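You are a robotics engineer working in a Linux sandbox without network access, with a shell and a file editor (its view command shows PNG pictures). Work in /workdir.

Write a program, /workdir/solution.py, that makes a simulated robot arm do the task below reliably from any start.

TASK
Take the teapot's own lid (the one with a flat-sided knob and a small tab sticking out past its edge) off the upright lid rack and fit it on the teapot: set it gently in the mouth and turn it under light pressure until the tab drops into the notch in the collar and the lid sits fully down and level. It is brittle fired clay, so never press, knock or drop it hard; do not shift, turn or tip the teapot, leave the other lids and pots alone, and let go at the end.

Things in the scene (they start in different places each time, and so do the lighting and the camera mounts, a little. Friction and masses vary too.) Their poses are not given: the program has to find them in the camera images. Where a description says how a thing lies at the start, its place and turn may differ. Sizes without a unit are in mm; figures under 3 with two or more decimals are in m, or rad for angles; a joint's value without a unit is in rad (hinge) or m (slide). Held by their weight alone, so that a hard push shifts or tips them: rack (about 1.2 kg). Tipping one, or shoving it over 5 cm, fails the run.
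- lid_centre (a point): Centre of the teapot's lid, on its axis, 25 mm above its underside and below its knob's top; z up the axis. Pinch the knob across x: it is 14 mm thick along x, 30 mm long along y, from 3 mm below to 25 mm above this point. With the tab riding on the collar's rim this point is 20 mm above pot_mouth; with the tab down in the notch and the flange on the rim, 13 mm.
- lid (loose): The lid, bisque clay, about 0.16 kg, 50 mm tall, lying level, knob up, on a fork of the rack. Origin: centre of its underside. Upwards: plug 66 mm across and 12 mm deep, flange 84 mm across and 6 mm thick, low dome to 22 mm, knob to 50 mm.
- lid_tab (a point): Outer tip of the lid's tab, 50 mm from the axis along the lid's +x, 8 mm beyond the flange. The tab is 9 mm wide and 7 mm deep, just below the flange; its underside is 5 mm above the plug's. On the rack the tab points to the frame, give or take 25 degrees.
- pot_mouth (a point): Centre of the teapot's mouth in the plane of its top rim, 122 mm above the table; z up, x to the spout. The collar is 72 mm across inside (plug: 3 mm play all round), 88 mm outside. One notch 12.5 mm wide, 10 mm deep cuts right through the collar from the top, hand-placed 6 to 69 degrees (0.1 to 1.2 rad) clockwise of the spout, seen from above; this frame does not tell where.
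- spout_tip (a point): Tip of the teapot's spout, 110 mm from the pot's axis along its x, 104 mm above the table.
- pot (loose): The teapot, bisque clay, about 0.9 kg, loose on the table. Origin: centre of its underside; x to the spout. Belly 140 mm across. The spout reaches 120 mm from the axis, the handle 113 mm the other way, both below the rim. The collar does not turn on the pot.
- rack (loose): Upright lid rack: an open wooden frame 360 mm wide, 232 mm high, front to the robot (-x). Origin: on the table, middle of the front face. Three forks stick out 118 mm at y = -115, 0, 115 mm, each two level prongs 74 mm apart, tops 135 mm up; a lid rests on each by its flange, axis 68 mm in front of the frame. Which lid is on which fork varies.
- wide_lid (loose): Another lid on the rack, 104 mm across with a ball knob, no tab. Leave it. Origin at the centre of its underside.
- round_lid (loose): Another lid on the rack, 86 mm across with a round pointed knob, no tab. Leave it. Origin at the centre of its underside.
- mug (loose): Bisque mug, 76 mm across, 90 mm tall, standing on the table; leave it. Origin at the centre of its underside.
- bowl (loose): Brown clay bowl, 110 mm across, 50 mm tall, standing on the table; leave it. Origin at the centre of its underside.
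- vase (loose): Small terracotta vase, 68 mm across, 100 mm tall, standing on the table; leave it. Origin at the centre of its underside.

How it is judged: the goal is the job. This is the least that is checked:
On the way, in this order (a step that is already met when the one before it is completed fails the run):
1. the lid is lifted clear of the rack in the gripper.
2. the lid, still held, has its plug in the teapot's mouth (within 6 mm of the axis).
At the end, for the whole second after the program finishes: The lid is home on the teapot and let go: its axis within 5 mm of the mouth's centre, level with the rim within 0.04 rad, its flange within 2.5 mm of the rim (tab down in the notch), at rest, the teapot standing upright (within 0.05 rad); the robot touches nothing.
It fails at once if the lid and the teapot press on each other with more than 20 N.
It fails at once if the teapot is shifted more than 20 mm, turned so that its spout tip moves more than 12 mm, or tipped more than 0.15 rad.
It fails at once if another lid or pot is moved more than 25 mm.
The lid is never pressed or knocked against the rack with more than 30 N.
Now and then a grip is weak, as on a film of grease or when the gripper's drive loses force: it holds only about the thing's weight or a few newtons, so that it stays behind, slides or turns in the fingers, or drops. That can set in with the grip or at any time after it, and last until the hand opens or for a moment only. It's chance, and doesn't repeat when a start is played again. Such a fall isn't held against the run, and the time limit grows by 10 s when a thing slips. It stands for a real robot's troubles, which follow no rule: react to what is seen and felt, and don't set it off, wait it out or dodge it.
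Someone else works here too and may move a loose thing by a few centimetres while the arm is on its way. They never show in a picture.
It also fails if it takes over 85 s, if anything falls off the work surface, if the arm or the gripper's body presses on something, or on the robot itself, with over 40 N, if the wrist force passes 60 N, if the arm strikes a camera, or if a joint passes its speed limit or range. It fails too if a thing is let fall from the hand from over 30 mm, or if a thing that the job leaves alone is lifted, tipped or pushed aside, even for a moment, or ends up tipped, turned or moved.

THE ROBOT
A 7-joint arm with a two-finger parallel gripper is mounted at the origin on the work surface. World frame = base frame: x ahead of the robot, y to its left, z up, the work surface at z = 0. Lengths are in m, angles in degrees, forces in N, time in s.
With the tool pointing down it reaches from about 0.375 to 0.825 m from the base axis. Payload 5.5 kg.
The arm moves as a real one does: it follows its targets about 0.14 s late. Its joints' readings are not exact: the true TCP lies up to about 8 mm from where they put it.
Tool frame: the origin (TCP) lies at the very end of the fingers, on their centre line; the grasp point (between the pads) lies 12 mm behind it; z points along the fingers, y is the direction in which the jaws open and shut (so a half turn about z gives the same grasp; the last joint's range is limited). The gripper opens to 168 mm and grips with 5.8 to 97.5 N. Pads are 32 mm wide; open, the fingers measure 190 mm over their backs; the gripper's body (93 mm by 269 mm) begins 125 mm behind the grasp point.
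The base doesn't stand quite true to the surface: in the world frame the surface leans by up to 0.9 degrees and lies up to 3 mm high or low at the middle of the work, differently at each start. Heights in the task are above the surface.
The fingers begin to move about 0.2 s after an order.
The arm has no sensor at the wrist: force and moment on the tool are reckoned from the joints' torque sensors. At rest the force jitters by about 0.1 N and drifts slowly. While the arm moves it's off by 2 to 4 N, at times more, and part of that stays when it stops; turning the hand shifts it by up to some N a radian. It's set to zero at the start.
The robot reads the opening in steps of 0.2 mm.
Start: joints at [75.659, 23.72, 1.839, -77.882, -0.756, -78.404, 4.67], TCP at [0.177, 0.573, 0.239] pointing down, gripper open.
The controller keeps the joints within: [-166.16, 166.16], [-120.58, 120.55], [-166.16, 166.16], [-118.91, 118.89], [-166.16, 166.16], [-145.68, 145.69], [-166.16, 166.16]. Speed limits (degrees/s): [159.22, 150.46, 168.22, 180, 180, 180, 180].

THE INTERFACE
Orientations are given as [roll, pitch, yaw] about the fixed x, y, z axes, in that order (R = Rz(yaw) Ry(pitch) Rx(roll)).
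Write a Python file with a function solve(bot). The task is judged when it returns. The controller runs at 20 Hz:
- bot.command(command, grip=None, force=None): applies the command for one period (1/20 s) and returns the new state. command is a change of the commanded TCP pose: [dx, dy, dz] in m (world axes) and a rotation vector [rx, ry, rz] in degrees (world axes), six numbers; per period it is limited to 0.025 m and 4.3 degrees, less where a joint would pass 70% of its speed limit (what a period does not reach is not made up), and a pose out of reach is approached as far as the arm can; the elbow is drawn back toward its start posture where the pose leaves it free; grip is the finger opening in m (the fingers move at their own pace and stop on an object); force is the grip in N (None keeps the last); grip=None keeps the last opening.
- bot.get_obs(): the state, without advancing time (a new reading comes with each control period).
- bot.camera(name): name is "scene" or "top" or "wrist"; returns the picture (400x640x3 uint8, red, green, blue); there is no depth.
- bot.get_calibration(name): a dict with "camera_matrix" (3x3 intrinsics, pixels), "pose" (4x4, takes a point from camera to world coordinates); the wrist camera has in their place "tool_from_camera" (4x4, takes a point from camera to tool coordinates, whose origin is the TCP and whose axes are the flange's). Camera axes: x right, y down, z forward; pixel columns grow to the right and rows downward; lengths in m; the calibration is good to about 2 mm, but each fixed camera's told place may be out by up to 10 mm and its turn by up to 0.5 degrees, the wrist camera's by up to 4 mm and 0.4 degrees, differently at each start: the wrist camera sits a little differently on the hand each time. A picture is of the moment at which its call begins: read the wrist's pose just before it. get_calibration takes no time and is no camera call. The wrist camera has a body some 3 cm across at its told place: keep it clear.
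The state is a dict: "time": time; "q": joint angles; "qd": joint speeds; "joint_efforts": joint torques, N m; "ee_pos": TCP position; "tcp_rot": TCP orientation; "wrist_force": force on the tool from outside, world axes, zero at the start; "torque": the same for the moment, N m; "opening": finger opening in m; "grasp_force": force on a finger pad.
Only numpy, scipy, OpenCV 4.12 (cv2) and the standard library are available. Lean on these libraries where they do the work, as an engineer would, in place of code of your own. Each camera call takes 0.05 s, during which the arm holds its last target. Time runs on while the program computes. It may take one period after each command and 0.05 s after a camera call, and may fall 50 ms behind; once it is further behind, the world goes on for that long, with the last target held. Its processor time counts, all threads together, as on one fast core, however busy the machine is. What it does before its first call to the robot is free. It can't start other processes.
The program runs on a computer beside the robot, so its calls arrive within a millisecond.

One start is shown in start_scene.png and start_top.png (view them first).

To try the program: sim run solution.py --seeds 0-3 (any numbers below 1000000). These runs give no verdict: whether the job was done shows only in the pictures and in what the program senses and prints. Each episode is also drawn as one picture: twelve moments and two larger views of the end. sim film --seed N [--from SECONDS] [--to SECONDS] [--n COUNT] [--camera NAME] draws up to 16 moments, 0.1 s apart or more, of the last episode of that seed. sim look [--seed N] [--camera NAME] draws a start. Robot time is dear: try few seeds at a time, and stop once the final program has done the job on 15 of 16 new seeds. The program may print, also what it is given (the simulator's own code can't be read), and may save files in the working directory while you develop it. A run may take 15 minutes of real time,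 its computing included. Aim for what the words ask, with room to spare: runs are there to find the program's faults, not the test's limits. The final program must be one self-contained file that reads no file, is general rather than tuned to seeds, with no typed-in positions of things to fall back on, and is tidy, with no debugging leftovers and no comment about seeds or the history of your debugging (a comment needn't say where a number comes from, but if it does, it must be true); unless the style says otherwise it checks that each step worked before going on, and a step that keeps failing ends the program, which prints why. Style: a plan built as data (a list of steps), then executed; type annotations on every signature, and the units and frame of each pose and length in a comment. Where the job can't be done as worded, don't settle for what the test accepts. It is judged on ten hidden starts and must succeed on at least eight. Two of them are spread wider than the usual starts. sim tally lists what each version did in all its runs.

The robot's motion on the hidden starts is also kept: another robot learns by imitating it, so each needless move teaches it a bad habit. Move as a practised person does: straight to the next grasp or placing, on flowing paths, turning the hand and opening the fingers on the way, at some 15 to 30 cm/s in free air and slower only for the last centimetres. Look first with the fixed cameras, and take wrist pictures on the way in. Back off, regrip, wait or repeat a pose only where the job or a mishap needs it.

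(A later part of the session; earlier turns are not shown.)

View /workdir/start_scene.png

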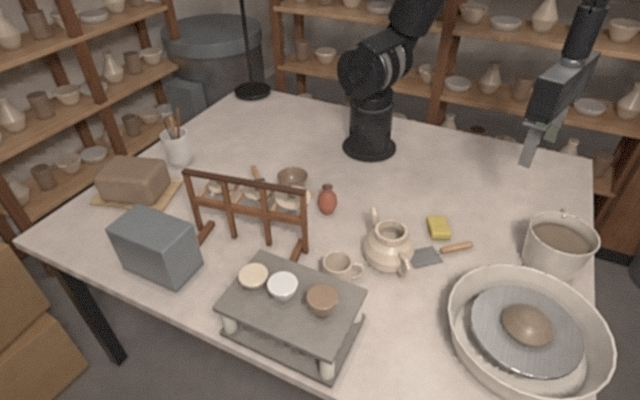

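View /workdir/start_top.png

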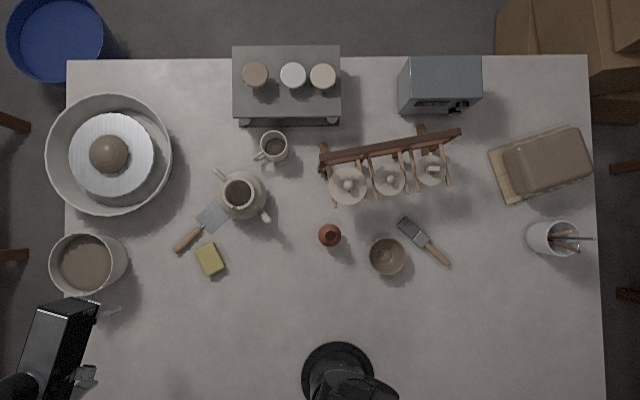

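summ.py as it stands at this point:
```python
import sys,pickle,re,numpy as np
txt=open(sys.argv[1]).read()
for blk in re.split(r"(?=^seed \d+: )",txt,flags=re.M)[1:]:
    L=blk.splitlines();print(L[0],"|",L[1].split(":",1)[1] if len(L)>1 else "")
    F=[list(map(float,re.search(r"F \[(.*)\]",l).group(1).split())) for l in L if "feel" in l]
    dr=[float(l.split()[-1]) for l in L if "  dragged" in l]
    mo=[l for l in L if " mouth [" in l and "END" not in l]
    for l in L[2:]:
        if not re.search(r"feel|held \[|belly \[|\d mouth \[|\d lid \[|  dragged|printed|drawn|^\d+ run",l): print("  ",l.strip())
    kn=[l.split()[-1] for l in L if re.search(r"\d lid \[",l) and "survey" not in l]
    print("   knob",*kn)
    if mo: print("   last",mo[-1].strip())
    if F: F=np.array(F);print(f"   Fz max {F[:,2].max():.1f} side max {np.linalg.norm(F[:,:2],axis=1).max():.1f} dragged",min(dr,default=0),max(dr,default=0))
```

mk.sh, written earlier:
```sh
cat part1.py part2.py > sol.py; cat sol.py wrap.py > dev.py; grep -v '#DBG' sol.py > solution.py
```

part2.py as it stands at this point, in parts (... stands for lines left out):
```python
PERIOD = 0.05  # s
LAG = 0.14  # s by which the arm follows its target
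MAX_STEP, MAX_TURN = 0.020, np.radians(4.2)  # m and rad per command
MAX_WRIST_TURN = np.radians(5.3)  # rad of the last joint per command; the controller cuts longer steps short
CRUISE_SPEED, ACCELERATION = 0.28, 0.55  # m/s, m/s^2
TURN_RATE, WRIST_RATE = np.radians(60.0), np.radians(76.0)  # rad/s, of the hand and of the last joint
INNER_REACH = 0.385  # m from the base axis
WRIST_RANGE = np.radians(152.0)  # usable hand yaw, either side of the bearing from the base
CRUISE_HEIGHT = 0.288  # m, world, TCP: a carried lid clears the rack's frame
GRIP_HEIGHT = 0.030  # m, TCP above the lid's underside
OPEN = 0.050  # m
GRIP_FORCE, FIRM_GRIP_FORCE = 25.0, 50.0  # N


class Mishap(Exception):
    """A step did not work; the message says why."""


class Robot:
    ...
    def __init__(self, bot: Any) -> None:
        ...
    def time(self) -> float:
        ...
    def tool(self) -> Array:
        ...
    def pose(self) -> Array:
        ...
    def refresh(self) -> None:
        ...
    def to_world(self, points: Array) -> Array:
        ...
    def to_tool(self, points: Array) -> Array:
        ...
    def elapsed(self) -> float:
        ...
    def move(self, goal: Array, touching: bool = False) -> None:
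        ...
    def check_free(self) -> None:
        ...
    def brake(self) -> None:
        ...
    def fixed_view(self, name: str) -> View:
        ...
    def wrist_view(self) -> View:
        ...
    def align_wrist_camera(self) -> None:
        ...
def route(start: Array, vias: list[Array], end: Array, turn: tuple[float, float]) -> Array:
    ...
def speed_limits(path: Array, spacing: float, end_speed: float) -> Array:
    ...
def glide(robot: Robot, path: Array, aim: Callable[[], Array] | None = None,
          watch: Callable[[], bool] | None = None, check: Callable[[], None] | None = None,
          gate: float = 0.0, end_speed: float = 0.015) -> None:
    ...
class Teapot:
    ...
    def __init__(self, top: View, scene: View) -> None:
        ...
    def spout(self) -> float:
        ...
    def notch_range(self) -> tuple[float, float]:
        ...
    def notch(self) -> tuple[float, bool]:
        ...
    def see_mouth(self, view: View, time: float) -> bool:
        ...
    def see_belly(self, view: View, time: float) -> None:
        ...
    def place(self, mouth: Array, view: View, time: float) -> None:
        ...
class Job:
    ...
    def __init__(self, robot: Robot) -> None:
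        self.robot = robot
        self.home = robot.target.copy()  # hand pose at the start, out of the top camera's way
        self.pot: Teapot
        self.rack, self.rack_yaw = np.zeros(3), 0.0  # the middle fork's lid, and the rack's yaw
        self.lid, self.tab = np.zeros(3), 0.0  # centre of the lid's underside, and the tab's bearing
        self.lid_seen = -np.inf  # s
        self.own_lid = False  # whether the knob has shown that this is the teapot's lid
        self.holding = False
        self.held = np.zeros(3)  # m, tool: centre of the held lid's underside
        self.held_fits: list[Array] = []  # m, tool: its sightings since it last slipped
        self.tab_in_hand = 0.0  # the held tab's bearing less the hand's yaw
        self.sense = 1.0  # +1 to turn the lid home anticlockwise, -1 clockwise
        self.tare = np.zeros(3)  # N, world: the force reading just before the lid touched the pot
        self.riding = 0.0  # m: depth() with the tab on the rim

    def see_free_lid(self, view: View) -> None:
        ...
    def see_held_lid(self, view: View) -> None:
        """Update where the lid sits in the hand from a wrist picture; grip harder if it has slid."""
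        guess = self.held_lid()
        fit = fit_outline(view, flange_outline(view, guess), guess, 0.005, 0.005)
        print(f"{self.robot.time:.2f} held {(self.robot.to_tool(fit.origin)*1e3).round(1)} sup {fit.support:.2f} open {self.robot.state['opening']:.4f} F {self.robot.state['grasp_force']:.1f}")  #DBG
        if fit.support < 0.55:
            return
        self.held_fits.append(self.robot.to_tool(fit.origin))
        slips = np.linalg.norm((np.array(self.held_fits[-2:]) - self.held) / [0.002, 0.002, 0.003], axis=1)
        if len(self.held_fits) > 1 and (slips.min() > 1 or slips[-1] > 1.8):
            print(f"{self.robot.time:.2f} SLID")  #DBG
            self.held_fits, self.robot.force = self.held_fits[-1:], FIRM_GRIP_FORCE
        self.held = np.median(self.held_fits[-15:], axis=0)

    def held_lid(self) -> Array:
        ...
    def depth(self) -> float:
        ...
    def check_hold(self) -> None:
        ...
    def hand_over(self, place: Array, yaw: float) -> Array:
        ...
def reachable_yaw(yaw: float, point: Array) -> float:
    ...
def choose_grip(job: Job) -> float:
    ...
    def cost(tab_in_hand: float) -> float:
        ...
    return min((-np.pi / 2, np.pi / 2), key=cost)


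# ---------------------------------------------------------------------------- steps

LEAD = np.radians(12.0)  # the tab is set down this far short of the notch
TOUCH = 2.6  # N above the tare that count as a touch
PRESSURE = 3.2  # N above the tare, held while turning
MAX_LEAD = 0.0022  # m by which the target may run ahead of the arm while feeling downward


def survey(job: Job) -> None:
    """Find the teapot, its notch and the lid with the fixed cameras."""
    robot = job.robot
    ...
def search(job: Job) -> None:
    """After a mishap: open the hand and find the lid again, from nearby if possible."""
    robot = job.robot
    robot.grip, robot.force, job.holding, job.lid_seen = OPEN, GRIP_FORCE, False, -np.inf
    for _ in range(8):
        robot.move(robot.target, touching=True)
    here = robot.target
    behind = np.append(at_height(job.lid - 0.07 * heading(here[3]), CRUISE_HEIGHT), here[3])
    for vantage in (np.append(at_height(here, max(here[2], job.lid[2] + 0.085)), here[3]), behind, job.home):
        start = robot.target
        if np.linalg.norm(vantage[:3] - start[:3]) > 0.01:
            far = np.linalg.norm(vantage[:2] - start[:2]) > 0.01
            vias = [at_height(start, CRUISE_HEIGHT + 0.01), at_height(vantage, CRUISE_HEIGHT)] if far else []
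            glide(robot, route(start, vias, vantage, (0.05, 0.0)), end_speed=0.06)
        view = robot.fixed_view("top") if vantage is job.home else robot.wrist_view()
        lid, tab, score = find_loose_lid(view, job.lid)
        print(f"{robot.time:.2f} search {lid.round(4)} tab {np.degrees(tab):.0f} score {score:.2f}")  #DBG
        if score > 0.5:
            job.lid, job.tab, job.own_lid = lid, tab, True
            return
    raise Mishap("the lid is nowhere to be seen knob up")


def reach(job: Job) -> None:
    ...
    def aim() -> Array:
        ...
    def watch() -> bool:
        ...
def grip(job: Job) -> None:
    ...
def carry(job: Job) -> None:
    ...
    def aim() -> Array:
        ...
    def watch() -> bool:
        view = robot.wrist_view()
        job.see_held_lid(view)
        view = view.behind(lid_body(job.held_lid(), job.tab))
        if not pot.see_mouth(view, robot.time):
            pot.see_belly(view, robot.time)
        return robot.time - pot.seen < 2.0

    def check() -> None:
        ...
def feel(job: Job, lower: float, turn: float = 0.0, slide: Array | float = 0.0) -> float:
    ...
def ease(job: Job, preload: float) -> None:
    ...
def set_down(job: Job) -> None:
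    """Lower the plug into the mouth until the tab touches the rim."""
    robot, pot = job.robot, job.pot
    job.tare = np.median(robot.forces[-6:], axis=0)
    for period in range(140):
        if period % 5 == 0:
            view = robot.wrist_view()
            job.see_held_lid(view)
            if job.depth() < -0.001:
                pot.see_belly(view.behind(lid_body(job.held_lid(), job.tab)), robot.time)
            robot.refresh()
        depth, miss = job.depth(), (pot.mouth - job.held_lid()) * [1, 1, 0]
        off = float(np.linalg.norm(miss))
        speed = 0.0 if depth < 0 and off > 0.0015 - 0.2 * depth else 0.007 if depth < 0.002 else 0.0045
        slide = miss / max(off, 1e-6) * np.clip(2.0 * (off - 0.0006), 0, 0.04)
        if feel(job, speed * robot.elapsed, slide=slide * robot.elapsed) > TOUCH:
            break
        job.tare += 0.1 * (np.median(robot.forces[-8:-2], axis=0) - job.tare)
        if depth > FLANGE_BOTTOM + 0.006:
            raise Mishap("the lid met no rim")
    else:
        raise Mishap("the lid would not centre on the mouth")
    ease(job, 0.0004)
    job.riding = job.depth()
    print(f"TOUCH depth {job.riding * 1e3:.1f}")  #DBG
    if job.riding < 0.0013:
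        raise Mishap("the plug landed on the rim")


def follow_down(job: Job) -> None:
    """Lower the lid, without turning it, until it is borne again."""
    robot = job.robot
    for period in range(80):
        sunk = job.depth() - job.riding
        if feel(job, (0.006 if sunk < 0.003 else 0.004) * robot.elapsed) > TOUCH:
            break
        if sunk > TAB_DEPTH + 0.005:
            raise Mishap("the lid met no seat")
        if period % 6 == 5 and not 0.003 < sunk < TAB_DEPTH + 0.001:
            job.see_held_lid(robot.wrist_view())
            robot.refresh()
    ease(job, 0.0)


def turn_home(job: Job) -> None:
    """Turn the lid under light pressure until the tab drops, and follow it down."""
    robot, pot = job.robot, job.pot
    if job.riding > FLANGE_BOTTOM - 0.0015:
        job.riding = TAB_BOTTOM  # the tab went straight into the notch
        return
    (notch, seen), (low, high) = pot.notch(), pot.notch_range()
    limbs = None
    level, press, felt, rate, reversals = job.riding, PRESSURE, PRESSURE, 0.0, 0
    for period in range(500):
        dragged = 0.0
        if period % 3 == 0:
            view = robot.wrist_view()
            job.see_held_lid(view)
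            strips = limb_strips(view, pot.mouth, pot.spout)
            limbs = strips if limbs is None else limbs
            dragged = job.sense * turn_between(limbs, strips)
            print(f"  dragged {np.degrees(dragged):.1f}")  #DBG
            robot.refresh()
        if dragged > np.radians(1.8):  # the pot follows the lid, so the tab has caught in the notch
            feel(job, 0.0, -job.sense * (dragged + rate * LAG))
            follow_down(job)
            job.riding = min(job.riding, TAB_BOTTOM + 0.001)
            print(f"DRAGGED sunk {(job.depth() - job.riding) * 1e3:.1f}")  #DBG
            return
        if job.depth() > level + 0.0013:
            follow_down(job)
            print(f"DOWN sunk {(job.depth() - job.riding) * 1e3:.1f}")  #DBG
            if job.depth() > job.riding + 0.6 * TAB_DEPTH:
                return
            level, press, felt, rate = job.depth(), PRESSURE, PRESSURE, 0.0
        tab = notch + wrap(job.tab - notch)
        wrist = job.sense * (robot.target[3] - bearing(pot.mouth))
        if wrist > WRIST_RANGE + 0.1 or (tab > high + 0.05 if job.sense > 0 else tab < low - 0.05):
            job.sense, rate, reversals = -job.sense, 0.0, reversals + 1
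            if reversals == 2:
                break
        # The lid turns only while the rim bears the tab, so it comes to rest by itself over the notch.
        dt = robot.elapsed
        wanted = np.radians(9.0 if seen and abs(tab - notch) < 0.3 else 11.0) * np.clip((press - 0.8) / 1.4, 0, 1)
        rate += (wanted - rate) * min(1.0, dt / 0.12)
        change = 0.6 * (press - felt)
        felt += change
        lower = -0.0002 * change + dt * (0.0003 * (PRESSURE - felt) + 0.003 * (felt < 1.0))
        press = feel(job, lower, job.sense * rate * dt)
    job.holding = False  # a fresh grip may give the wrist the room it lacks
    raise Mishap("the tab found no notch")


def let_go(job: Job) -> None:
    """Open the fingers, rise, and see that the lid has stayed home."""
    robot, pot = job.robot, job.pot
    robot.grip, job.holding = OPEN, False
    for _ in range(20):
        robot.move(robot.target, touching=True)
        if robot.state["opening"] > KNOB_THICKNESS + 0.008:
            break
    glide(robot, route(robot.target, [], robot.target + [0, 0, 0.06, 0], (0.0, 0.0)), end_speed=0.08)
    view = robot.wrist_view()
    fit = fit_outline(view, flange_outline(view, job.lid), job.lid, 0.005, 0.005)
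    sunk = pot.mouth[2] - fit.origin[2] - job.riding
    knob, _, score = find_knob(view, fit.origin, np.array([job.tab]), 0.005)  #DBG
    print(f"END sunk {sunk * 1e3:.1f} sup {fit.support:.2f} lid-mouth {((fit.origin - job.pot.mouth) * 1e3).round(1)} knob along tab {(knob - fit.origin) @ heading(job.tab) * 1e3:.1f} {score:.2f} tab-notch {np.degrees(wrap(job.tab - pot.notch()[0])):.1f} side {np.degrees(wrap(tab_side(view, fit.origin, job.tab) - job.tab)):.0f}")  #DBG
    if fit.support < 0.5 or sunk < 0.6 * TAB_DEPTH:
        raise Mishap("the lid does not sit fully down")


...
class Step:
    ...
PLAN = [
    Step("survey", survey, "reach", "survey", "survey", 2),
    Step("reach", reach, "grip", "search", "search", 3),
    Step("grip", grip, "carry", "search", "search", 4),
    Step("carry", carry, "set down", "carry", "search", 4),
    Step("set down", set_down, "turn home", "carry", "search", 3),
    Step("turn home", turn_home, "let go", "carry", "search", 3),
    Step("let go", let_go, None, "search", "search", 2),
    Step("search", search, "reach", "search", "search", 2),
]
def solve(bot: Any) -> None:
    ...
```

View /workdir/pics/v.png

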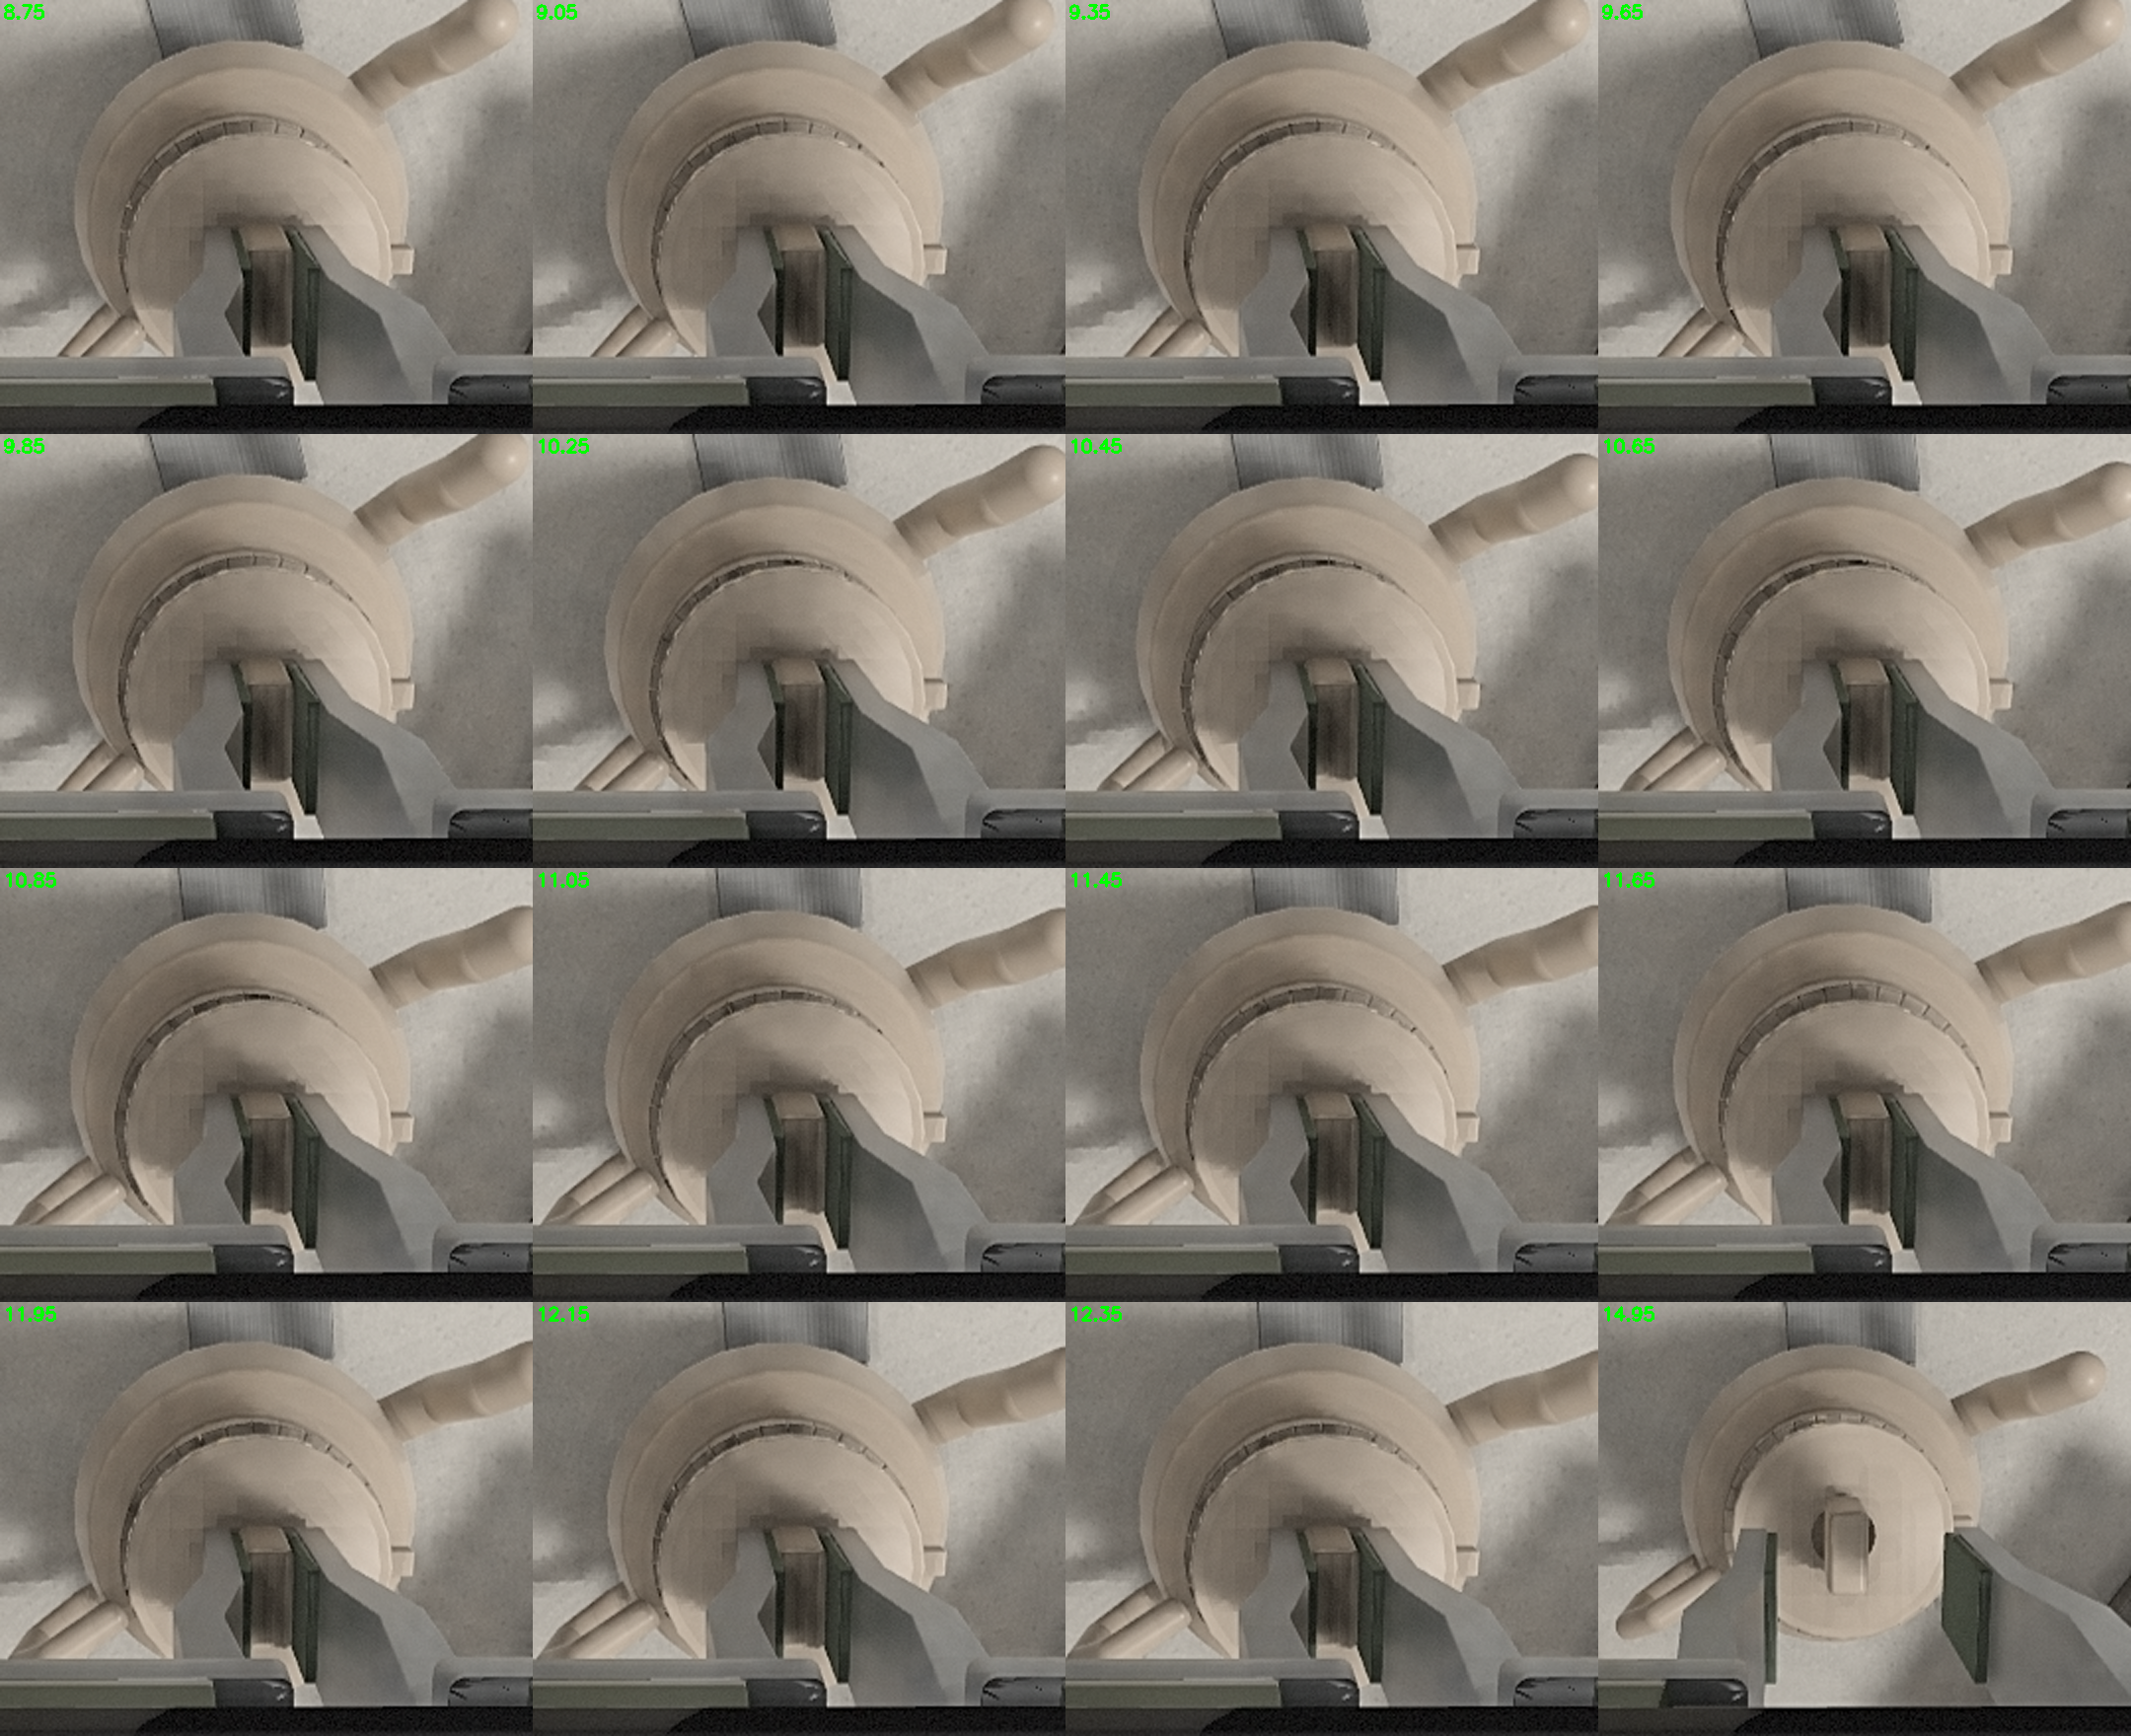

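```bash
cd /workdir; cat > ed.py <<'E'
def rep(s,a,b):
    assert a in s, a
    return s.replace(a,b)
def between(s,a,b,new):
    i=s.index(a); j=s.index(b,i); return s[:i]+new+s[j:]
E
python3 - <<'E'
from ed import *
s=open("part2.py").read()
s=rep(s,"GRIP_HEIGHT = 0.030","GRIP_HEIGHT = 0.031")
s=rep(s,"GRIP_FORCE, FIRM_GRIP_FORCE = 25.0, 50.0  # N","GRIP_FORCE, FIRM_GRIP_FORCE = 25.0, 50.0  # N: for carrying, and once the lid has slid\nTURNING_GRIP_FORCE, SEATING_GRIP_FORCE = 14.0, 6.0  # N: light, so that the knob gives before the clay is pressed hard")
s=rep(s,"PRESSURE = 3.2  # N above the tare, held while turning","PRESSURE = (2.8, 6.0)  # N above the tare: the range held while turning")
s=rep(s,"self.held_fits, self.robot.force = self.held_fits[-1:], FIRM_GRIP_FORCE","self.held_fits, self.slid = self.held_fits[-1:], True")
s=rep(s,"; grip harder if it has slid.",".")
s=rep(s,"        self.tab_in_hand = 0.0","        self.slid = False  # whether it has slid in the fingers during this step\n        self.tab_in_hand = 0.0")
s=rep(s,"        self.lid_seen = -np.inf  # s\n","        self.lid_seen = -np.inf  # s\n        self.rest = np.zeros(3)  # where the lid was last picked up\n")
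s=rep(s,"        self.riding = 0.0","        self.doubted_touch = False  # whether a touch has been taken for the plug on the rim\n        self.riding = 0.0")
s=rep(s,"[], True\n","[], True\n    job.rest, job.slid = job.lid, False\n")
s=rep(s,"        view = view.behind(lid_body(job.held_lid(), job.tab))\n","        robot.force = FIRM_GRIP_FORCE if job.slid else GRIP_FORCE\n        view = view.behind(lid_body(job.held_lid(), job.tab))\n")
s=rep(s,'''        view = robot.fixed_view("top") if vantage is job.home else robot.wrist_view()
''','''        view = robot.fixed_view("top") if vantage is job.home else robot.wrist_view()
        for support in (job.rest, job.pot.mouth - 0.009 * UP):
            if job.own_lid and vantage is not job.home and np.linalg.norm((support - job.lid)[:2]) < 0.02:
                job.lid = support
                job.see_free_lid(view)
                if np.isfinite(job.lid_seen):
                    return
''')
s=rep(s,'''    for period in range(140):
        if period % 5 == 0:
''','''    robot.force = TURNING_GRIP_FORCE
    for period in range(140):
        if period % 5 == 0 and not 0.0 < job.depth() < TAB_BOTTOM + 0.003:
''')
s=rep(s,"else 0.0045","else 0.004")
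s=rep(s,'''    ease(job, 0.0004)
    job.riding = job.depth()''','''    ease(job, 0.0002)
    job.riding = job.depth()''')
s=rep(s,'''    if job.riding < 0.0013:
''','''    if job.riding < 0.001 and not job.doubted_touch:
        job.doubted_touch = True
''')
s=between(s,"def follow_down","def turn_home",'''def follow_down(job: Job) -> None:
    """Lower the lid, without turning it, until it is borne again."""
    robot = job.robot
    robot.force = SEATING_GRIP_FORCE
    for period in range(80):
        sunk = job.depth() - job.riding
        if feel(job, (0.006 if sunk < 0.003 else 0.004) * robot.elapsed) > TOUCH:
            return
        if sunk > TAB_DEPTH + 0.006:
            break
        if period % 6 == 5 and not 0.003 < sunk < TAB_DEPTH + 0.002:
            job.see_held_lid(robot.wrist_view())
            robot.refresh()
    raise Mishap("the lid met no seat")


''')
s=rep(s,'''        job.riding = TAB_BOTTOM  # the tab went straight into the notch
        return''','''        return  # the tab went straight into the notch''')
s=rep(s,"            job.riding = min(job.riding, TAB_BOTTOM + 0.001)\n","")
s=rep(s,"    limbs = None\n    level, press, felt, rate, reversals = job.riding, PRESSURE, PRESSURE, 0.0, 0","    limbs, job.slid = None, False\n    level, press, excess, rate, reversals = job.riding, PRESSURE[0], 0.0, 0.0, 0")
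s=rep(s,'''            if job.depth() > job.riding + 0.6 * TAB_DEPTH:
                return
            level, press, felt, rate = job.depth(), PRESSURE, PRESSURE, 0.0
''','''            # A lid that gives in the fingers can sink halfway by tilting, its tab still on the rim.
            early = job.slid and (not seen or job.sense * wrap(notch - job.tab) > 0.09)
            if job.depth() > job.riding + (0.85 if early else 0.6) * TAB_DEPTH:
                return
            ease(job, 0.0)
            robot.force = TURNING_GRIP_FORCE
            level, press, excess, rate = job.depth(), PRESSURE[0], 0.0, 0.0
''')
s=between(s,"        change = 0.6 * (press - felt)","        press = feel",'''        change = 0.6 * (press - np.clip(press, *PRESSURE) - excess)
        excess += change
        lower = -0.00025 * change + dt * (0.003 * (excess < -1.5) - 0.0004 * excess)
''')
s=between(s,"    robot.grip, job.holding = OPEN, False\n    for _ in range(20)","    glide(robot, route(robot.target, [], robot.target",'''    robot.grip, job.holding = OPEN, False
    ease(job, -0.002)
    for _ in range(20):
        robot.move(robot.target, touching=True)
        print(f"  feel {robot.time:.2f} open {robot.state['opening']:.4f} d {job.depth()*1e3:.2f} F {(robot.forces[-1]-job.tare).round(1)}")  #DBG
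        if robot.state["opening"] > KNOB_THICKNESS + 0.004:
            break
''')
s=rep(s,"    sunk = pot.mouth[2] - fit.origin[2] - job.riding\n","")
s=rep(s,"END sunk {sunk * 1e3:.1f}","END rose {(fit.origin - job.lid)[2] * 1e3:.1f}")
s=rep(s,"if fit.support < 0.5 or sunk < 0.6 * TAB_DEPTH:","if fit.support < 0.5 or fit.origin[2] > job.lid[2] + 0.006 or np.linalg.norm((fit.origin - pot.mouth)[:2]) > 0.005:")
open("part2.py","w").write(s)
E
sh mk.sh; sim run dev.py --seeds 4,9,10,11,12,13 > out.txt; python3 summ.py out.txt;  awk '/seed 4: ran/,/is home/' out.txt | grep -vE "dragged|belly|held" | cut -c1-140|awk '/TOUCH/{f=1} f'
```

```text
seed 4: ran (16.98 s, 0.08 s of it while the program computed) |  {'wrist_N': 11.94, 'joint_speed': 0.5}
   LOG 4c9258
   survey [0.5929 0.2803 0.1213] spout 232 notch 220.48694797136585 True lid [ 0.5005 -0.292   0.124 ] -29.000000000000004 mount [ 0.0697 -0.0249 -0.2401]
   TOUCH depth 6.9
   DOWN sunk 6.2
   END rose 0.4 sup 0.98 lid-mouth [  0.2   0.6 -12.6] knob along tab 0.0 0.83 tab-notch 2.0 side -180
   The lid is home after 15.6 s.
   knob 0.81 0.81 -0.20 -0.13
   last 8.33 mouth [0.6012 0.2832 0.1277] sup 0.94 seen 0.57 notch 16 0.008 w 0.89 -> 222.6 True spout 232
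   Fz max 13.9 side max 2.7 dragged -0.0 -0.0
seed 9: ran (17.47 s, 0.12 s of it while the program computed) |  {'wrist_N': 5.22, 'joint_speed': 0.32}
   LOG 532473
   survey [0.6126 0.1124 0.1211] spout 208 notch 187.63626130284322 True lid [ 0.5228 -0.4053  0.1228] 23.0 mount [ 0.0709 -0.0268 -0.2357]
   TOUCH depth 3.2
   DOWN sunk 8.6
   END rose 2.5 sup 0.99 lid-mouth [ 2.2  0.3 -9.3] knob along tab 1.0 0.88 tab-notch 2.2 side 0
   The lid is home after 16.1 s.
   knob 0.87 0.84 0.73 0.66 0.56 0.57 0.54 0.59 0.55
   last 9.30 mouth [0.6072 0.1177 0.12  ] sup 0.90 seen 0.57 notch 181 0.030 w 0.93 -> 189.3 True spout 208
   Fz max 7.0 side max 2.5 dragged 0.0 0.5
seed 10: ran (15.01 s, 0.11 s of it while the program computed) |  {'wrist_N': 6.21, 'joint_speed': 0.33}
   LOG 6026e2
   survey [0.4145 0.18   0.121 ] spout 68 notch 18.535990818221453 True lid [ 0.5409 -0.204   0.1221] 5.0 mount [ 0.0726 -0.0221 -0.2387]
   TOUCH depth 3.4
   DOWN sunk 6.4
   END rose -0.1 sup 1.00 lid-mouth [ 0.5  0.2 -9.9] knob along tab -0.0 0.78 tab-notch -3.2 side 0
   The lid is home after 13.6 s.
   knob 0.94 0.90 0.89 0.71 0.86 0.85 0.83
   last 7.51 mouth [0.4168 0.1844 0.1244] sup 0.89 seen 0.62 notch 23 0.339 w 0.95 -> 19.8 True spout 68
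   Fz max 9.2 side max 2.2 dragged 0.0 0.0
seed 11: ran (19.1 s, 0.05 s of it while the program computed) |  {'wrist_N': 10.3, 'joint_speed': 0.49}
   LOG eff8ba
   survey [0.4939 0.2232 0.1212] spout 208 notch 171.31459294576686 True lid [ 0.6575 -0.0931  0.1225] -48.00000000000001 mount [ 0.071  -0.0269 -0.2381]
   TOUCH depth -2.4
   9.4 s, set down: the plug landed on the rim
   TOUCH depth 1.6
   DOWN sunk 5.3
   END rose -0.6 sup 0.98 lid-mouth [ 0.4  0.7 -7.5] knob along tab -0.0 0.34 tab-notch -2.3 side 0
   The lid is home after 17.8 s.
   knob 0.78 0.47 0.73 0.80 0.75 0.76 0.66 0.69
   last 11.75 mouth [0.508  0.2331 0.1173] sup 0.78 seen 0.74 notch 178 0.050 w 0.97 -> 176.5 True spout 208
   Fz max 12.0 side max 2.9 dragged -0.0 1.0
seed 12: ran (17.66 s, 0.11 s of it while the program computed) |  {'wrist_N': 3.86, 'joint_speed': 0.38}
   LOG b22056
   survey [0.5722 0.0739 0.121 ] spout 176 notch 167.3780425738626 True lid [ 0.392  -0.2769  0.1237] -45.0 mount [ 0.0672 -0.0244 -0.235 ]
   TOUCH depth 2.9
   DOWN sunk 1.4
   DOWN sunk 6.6
   END rose 0.9 sup 0.96 lid-mouth [ 2.5  0.1 -8.7] knob along tab 1.0 0.53 tab-notch -0.4 side 0
   The lid is home after 16.3 s.
   knob 0.67 0.86 0.89 0.92 0.53 0.19 0.49 0.56
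   last 9.76 mouth [0.5785 0.0717 0.124 ] sup 1.00 seen 0.76 notch 167 0.436 w 0.99 -> 168.3 True spout 176
   Fz max 5.0 side max 3.1 dragged 0.0 0.0
seed 13: ran (15.74 s, 0.09 s of it while the program computed) |  {'wrist_N': 6.41, 'joint_speed': 0.34}
   LOG b7aaa4
   survey [0.5451 0.2242 0.1214] spout 220 notch 198.29070061494522 True lid [ 0.6075 -0.0316  0.1228] 8.0 mount [ 0.0715 -0.0275 -0.2347]
   TOUCH depth 2.9
   DOWN sunk 1.4
   13.44 SLID
   DOWN sunk 8.3
   END rose -0.2 sup 0.86 lid-mouth [  1.1   0.5 -11.4] knob along tab 1.0 0.93 tab-notch 1.7 side 0
   The lid is home after 14.4 s.
   knob 0.92 0.73 0.69 0.58 0.52 0.56 0.60 0.61 0.62 0.65 0.62
   last 8.94 mouth [0.5373 0.225  0.123 ] sup 0.93 seen 0.64 notch 199 0.335 w 0.96 -> 199.0 True spout 220
   Fz max 8.3 side max 3.0 dragged 0.0 0.5
    TOUCH depth 6.9
      feel 12.28 tgt -0.21 d 6.79 off [ 0.3 -0. ] tab 12.0 F [ 1.2 -0.7  2.6]
      feel 12.33 tgt -0.30 d 6.72 off [ 0.4 -0. ] tab 11.8 F [ 1.7 -0.5  3.5]
      feel 12.38 tgt -0.29 d 6.72 off [ 0.4 -0. ] tab 11.5 F [1.1 0.3 4.1]
      feel 12.48 tgt -0.28 d 6.72 off [ 0.4 -0. ] tab 10.8 F [ 1.1 -0.4  1.8]
      feel 12.53 tgt -0.44 d 6.72 off [ 0.4 -0. ] tab 10.4 F [ 1.1 -0.7  1.9]
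      feel 12.58 tgt -0.50 d 6.72 off [ 0.4 -0. ] tab 10.0 F [-0.1 -0.4  1.9]
      feel 12.68 tgt -0.63 d 6.64 off [ 0.6 -0.8] tab 9.2 F [ 0.8 -0.7  1.4]
      feel 12.73 tgt -0.78 d 6.60 off [ 0.7 -1.3] tab 8.7 F [ 0.8 -1.2 -0.2]
      feel 12.78 tgt -1.30 d 6.54 off [ 0.7 -1.7] tab 8.3 F [ 0.3 -1.9  0.3]
      feel 12.88 tgt -1.82 d 6.46 off [ 0.6 -1.7] tab 7.8 F [ 0.2 -0.4 -1.5]
      feel 12.93 tgt -2.19 d 6.46 off [ 0.6 -1.3] tab 7.6 F [-1.  -0.7  0.2]
      feel 12.98 tgt -2.20 d 6.46 off [ 0.9 -0.9] tab 7.6 F [ 0.3 -1.1  0.2]
      feel 13.08 tgt -2.09 d 6.24 off [ 1.3 -0.7] tab 7.5 F [-0.5 -0.6  1.2]
      feel 13.13 tgt -1.94 d 6.41 off [ 1.3 -0.7] tab 7.4 F [-0.1 -0.3  4. ]
      feel 13.18 tgt -1.51 d 6.54 off [ 1.4 -0.6] tab 7.4 F [ 0.4 -0.   6.3]
      feel 13.28 tgt -1.27 d 6.63 off [ 1.4 -0.7] tab 7.2 F [2.  0.  7.6]
      feel 13.33 tgt -0.94 d 6.67 off [ 1.4 -0.7] tab 6.9 F [ 1.9 -0.3  7.6]
      feel 13.38 tgt -0.76 d 6.71 off [ 1.4 -0.7] tab 6.6 F [ 2.2 -0.9  7.8]
      feel 13.48 tgt -0.55 d 6.80 off [ 1.4 -0.7] tab 5.8 F [ 1.8 -1.3  6.7]
      feel 13.53 tgt -0.62 d 6.84 off [ 1.3 -0.7] tab 5.5 F [ 1.3 -1.9  6.5]
      feel 13.58 tgt -0.58 d 6.94 off [ 1.2 -0.5] tab 5.0 F [ 1.7 -1.7  7.5]
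      feel 13.68 tgt -0.13 d 7.18 off [0.9 0. ] tab 4.2 F [ 1.  -0.3  5.9]
      feel 13.73 tgt -0.05 d 7.43 off [0.5 0.4] tab 3.8 F [ 1.2 -0.5 -1. ]
      feel 13.78 tgt -0.57 d 7.74 off [0.1 0.8] tab 3.3 F [ 0.2 -0.8 -1.4]
      feel 13.88 tgt -0.77 d 8.29 off [-0.1  0.2] tab 2.6 F [ 0.4 -0.3 -1. ]
      feel 13.93 tgt -0.84 d 8.51 off [-0.1 -0.1] tab 2.3 F [ 1.6 -0.6 -0.6]
      feel 13.98 tgt -0.96 d 8.70 off [-0.1 -0.2] tab 2.2 F [ 1.4 -0.4 -0.8]
      feel 14.03 tgt -1.16 d 8.80 off [-0.1 -0.2] tab 2.1 F [ 1.  -1.3  0.3]
      feel 14.08 tgt -1.44 d 8.81 off [0.4 0.1] tab 2.1 F [ 1.4 -1.3  0.2]
      feel 14.13 tgt -1.72 d 8.84 off [0.8 0.3] tab 2.0 F [ 0.9 -0.8  0.2]
      feel 14.18 tgt -1.77 d 9.08 off [0.8 0.3] tab 2.0 F [ 1.2 -0.6 -0.5]
      feel 14.28 tgt -1.45 d 10.00 off [0.  0.6] tab 2.0 F [ 0.7 -1.1 -1.3]
      feel 14.33 tgt -1.24 d 10.41 off [-0.2  0.9] tab 2.1 F [ 1.2 -1.5 -0.3]
      feel 14.38 tgt -1.09 d 10.77 off [-0.2  1. ] tab 2.1 F [ 1.2 -1.   0.3]
      feel 14.43 tgt -0.94 d 11.12 off [-0.1  1. ] tab 2.1 F [ 1.9 -0.9 -0.3]
      feel 14.48 tgt -0.80 d 11.45 off [-0.1  0.9] tab 2.1 F [ 2.   0.1 -0.5]
      feel 14.53 tgt -0.68 d 11.77 off [-0.1  0.7] tab 2.1 F [0.8 0.  0.3]
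      feel 14.58 tgt -0.58 d 12.07 off [-0.1  0.4] tab 2.1 F [ 0.9 -0.6  0.6]
      feel 14.63 tgt -0.51 d 12.34 off [0.  0.2] tab 2.1 F [1.2 0.  0.8]
      feel 14.68 tgt -0.47 d 12.58 off [0.1 0. ] tab 2.0 F [ 1.2 -0.1  0.1]
      feel 14.73 tgt -0.43 d 12.82 off [ 0.2 -0.1] tab 2.0 F [ 1.  -0.3 -0. ]
      feel 14.78 tgt -0.44 d 13.01 off [ 0.2 -0.2] tab 2.0 F [ 0.1 -1.2  3.9]
    DOWN sunk 6.2
      feel 14.88 open 0.0139 d 13.14 F [-1.4 -0.7 11.8]
      feel 14.93 open 0.0139 d 13.16 F [-1.6 -1.6 13.9]
      feel 14.98 open 0.0139 d 13.20 F [-1.5 -2.2 13.2]
      feel 15.03 open 0.0187 d 13.27 F [ 1.5 -1.6  1.9]
    END rose 0.4 sup 0.98 lid-mouth [  0.2   0.6 -12.6] knob along tab 0.0 0.83 tab-notch 2.0 side -180
    The lid is home after 15.6 s.
```

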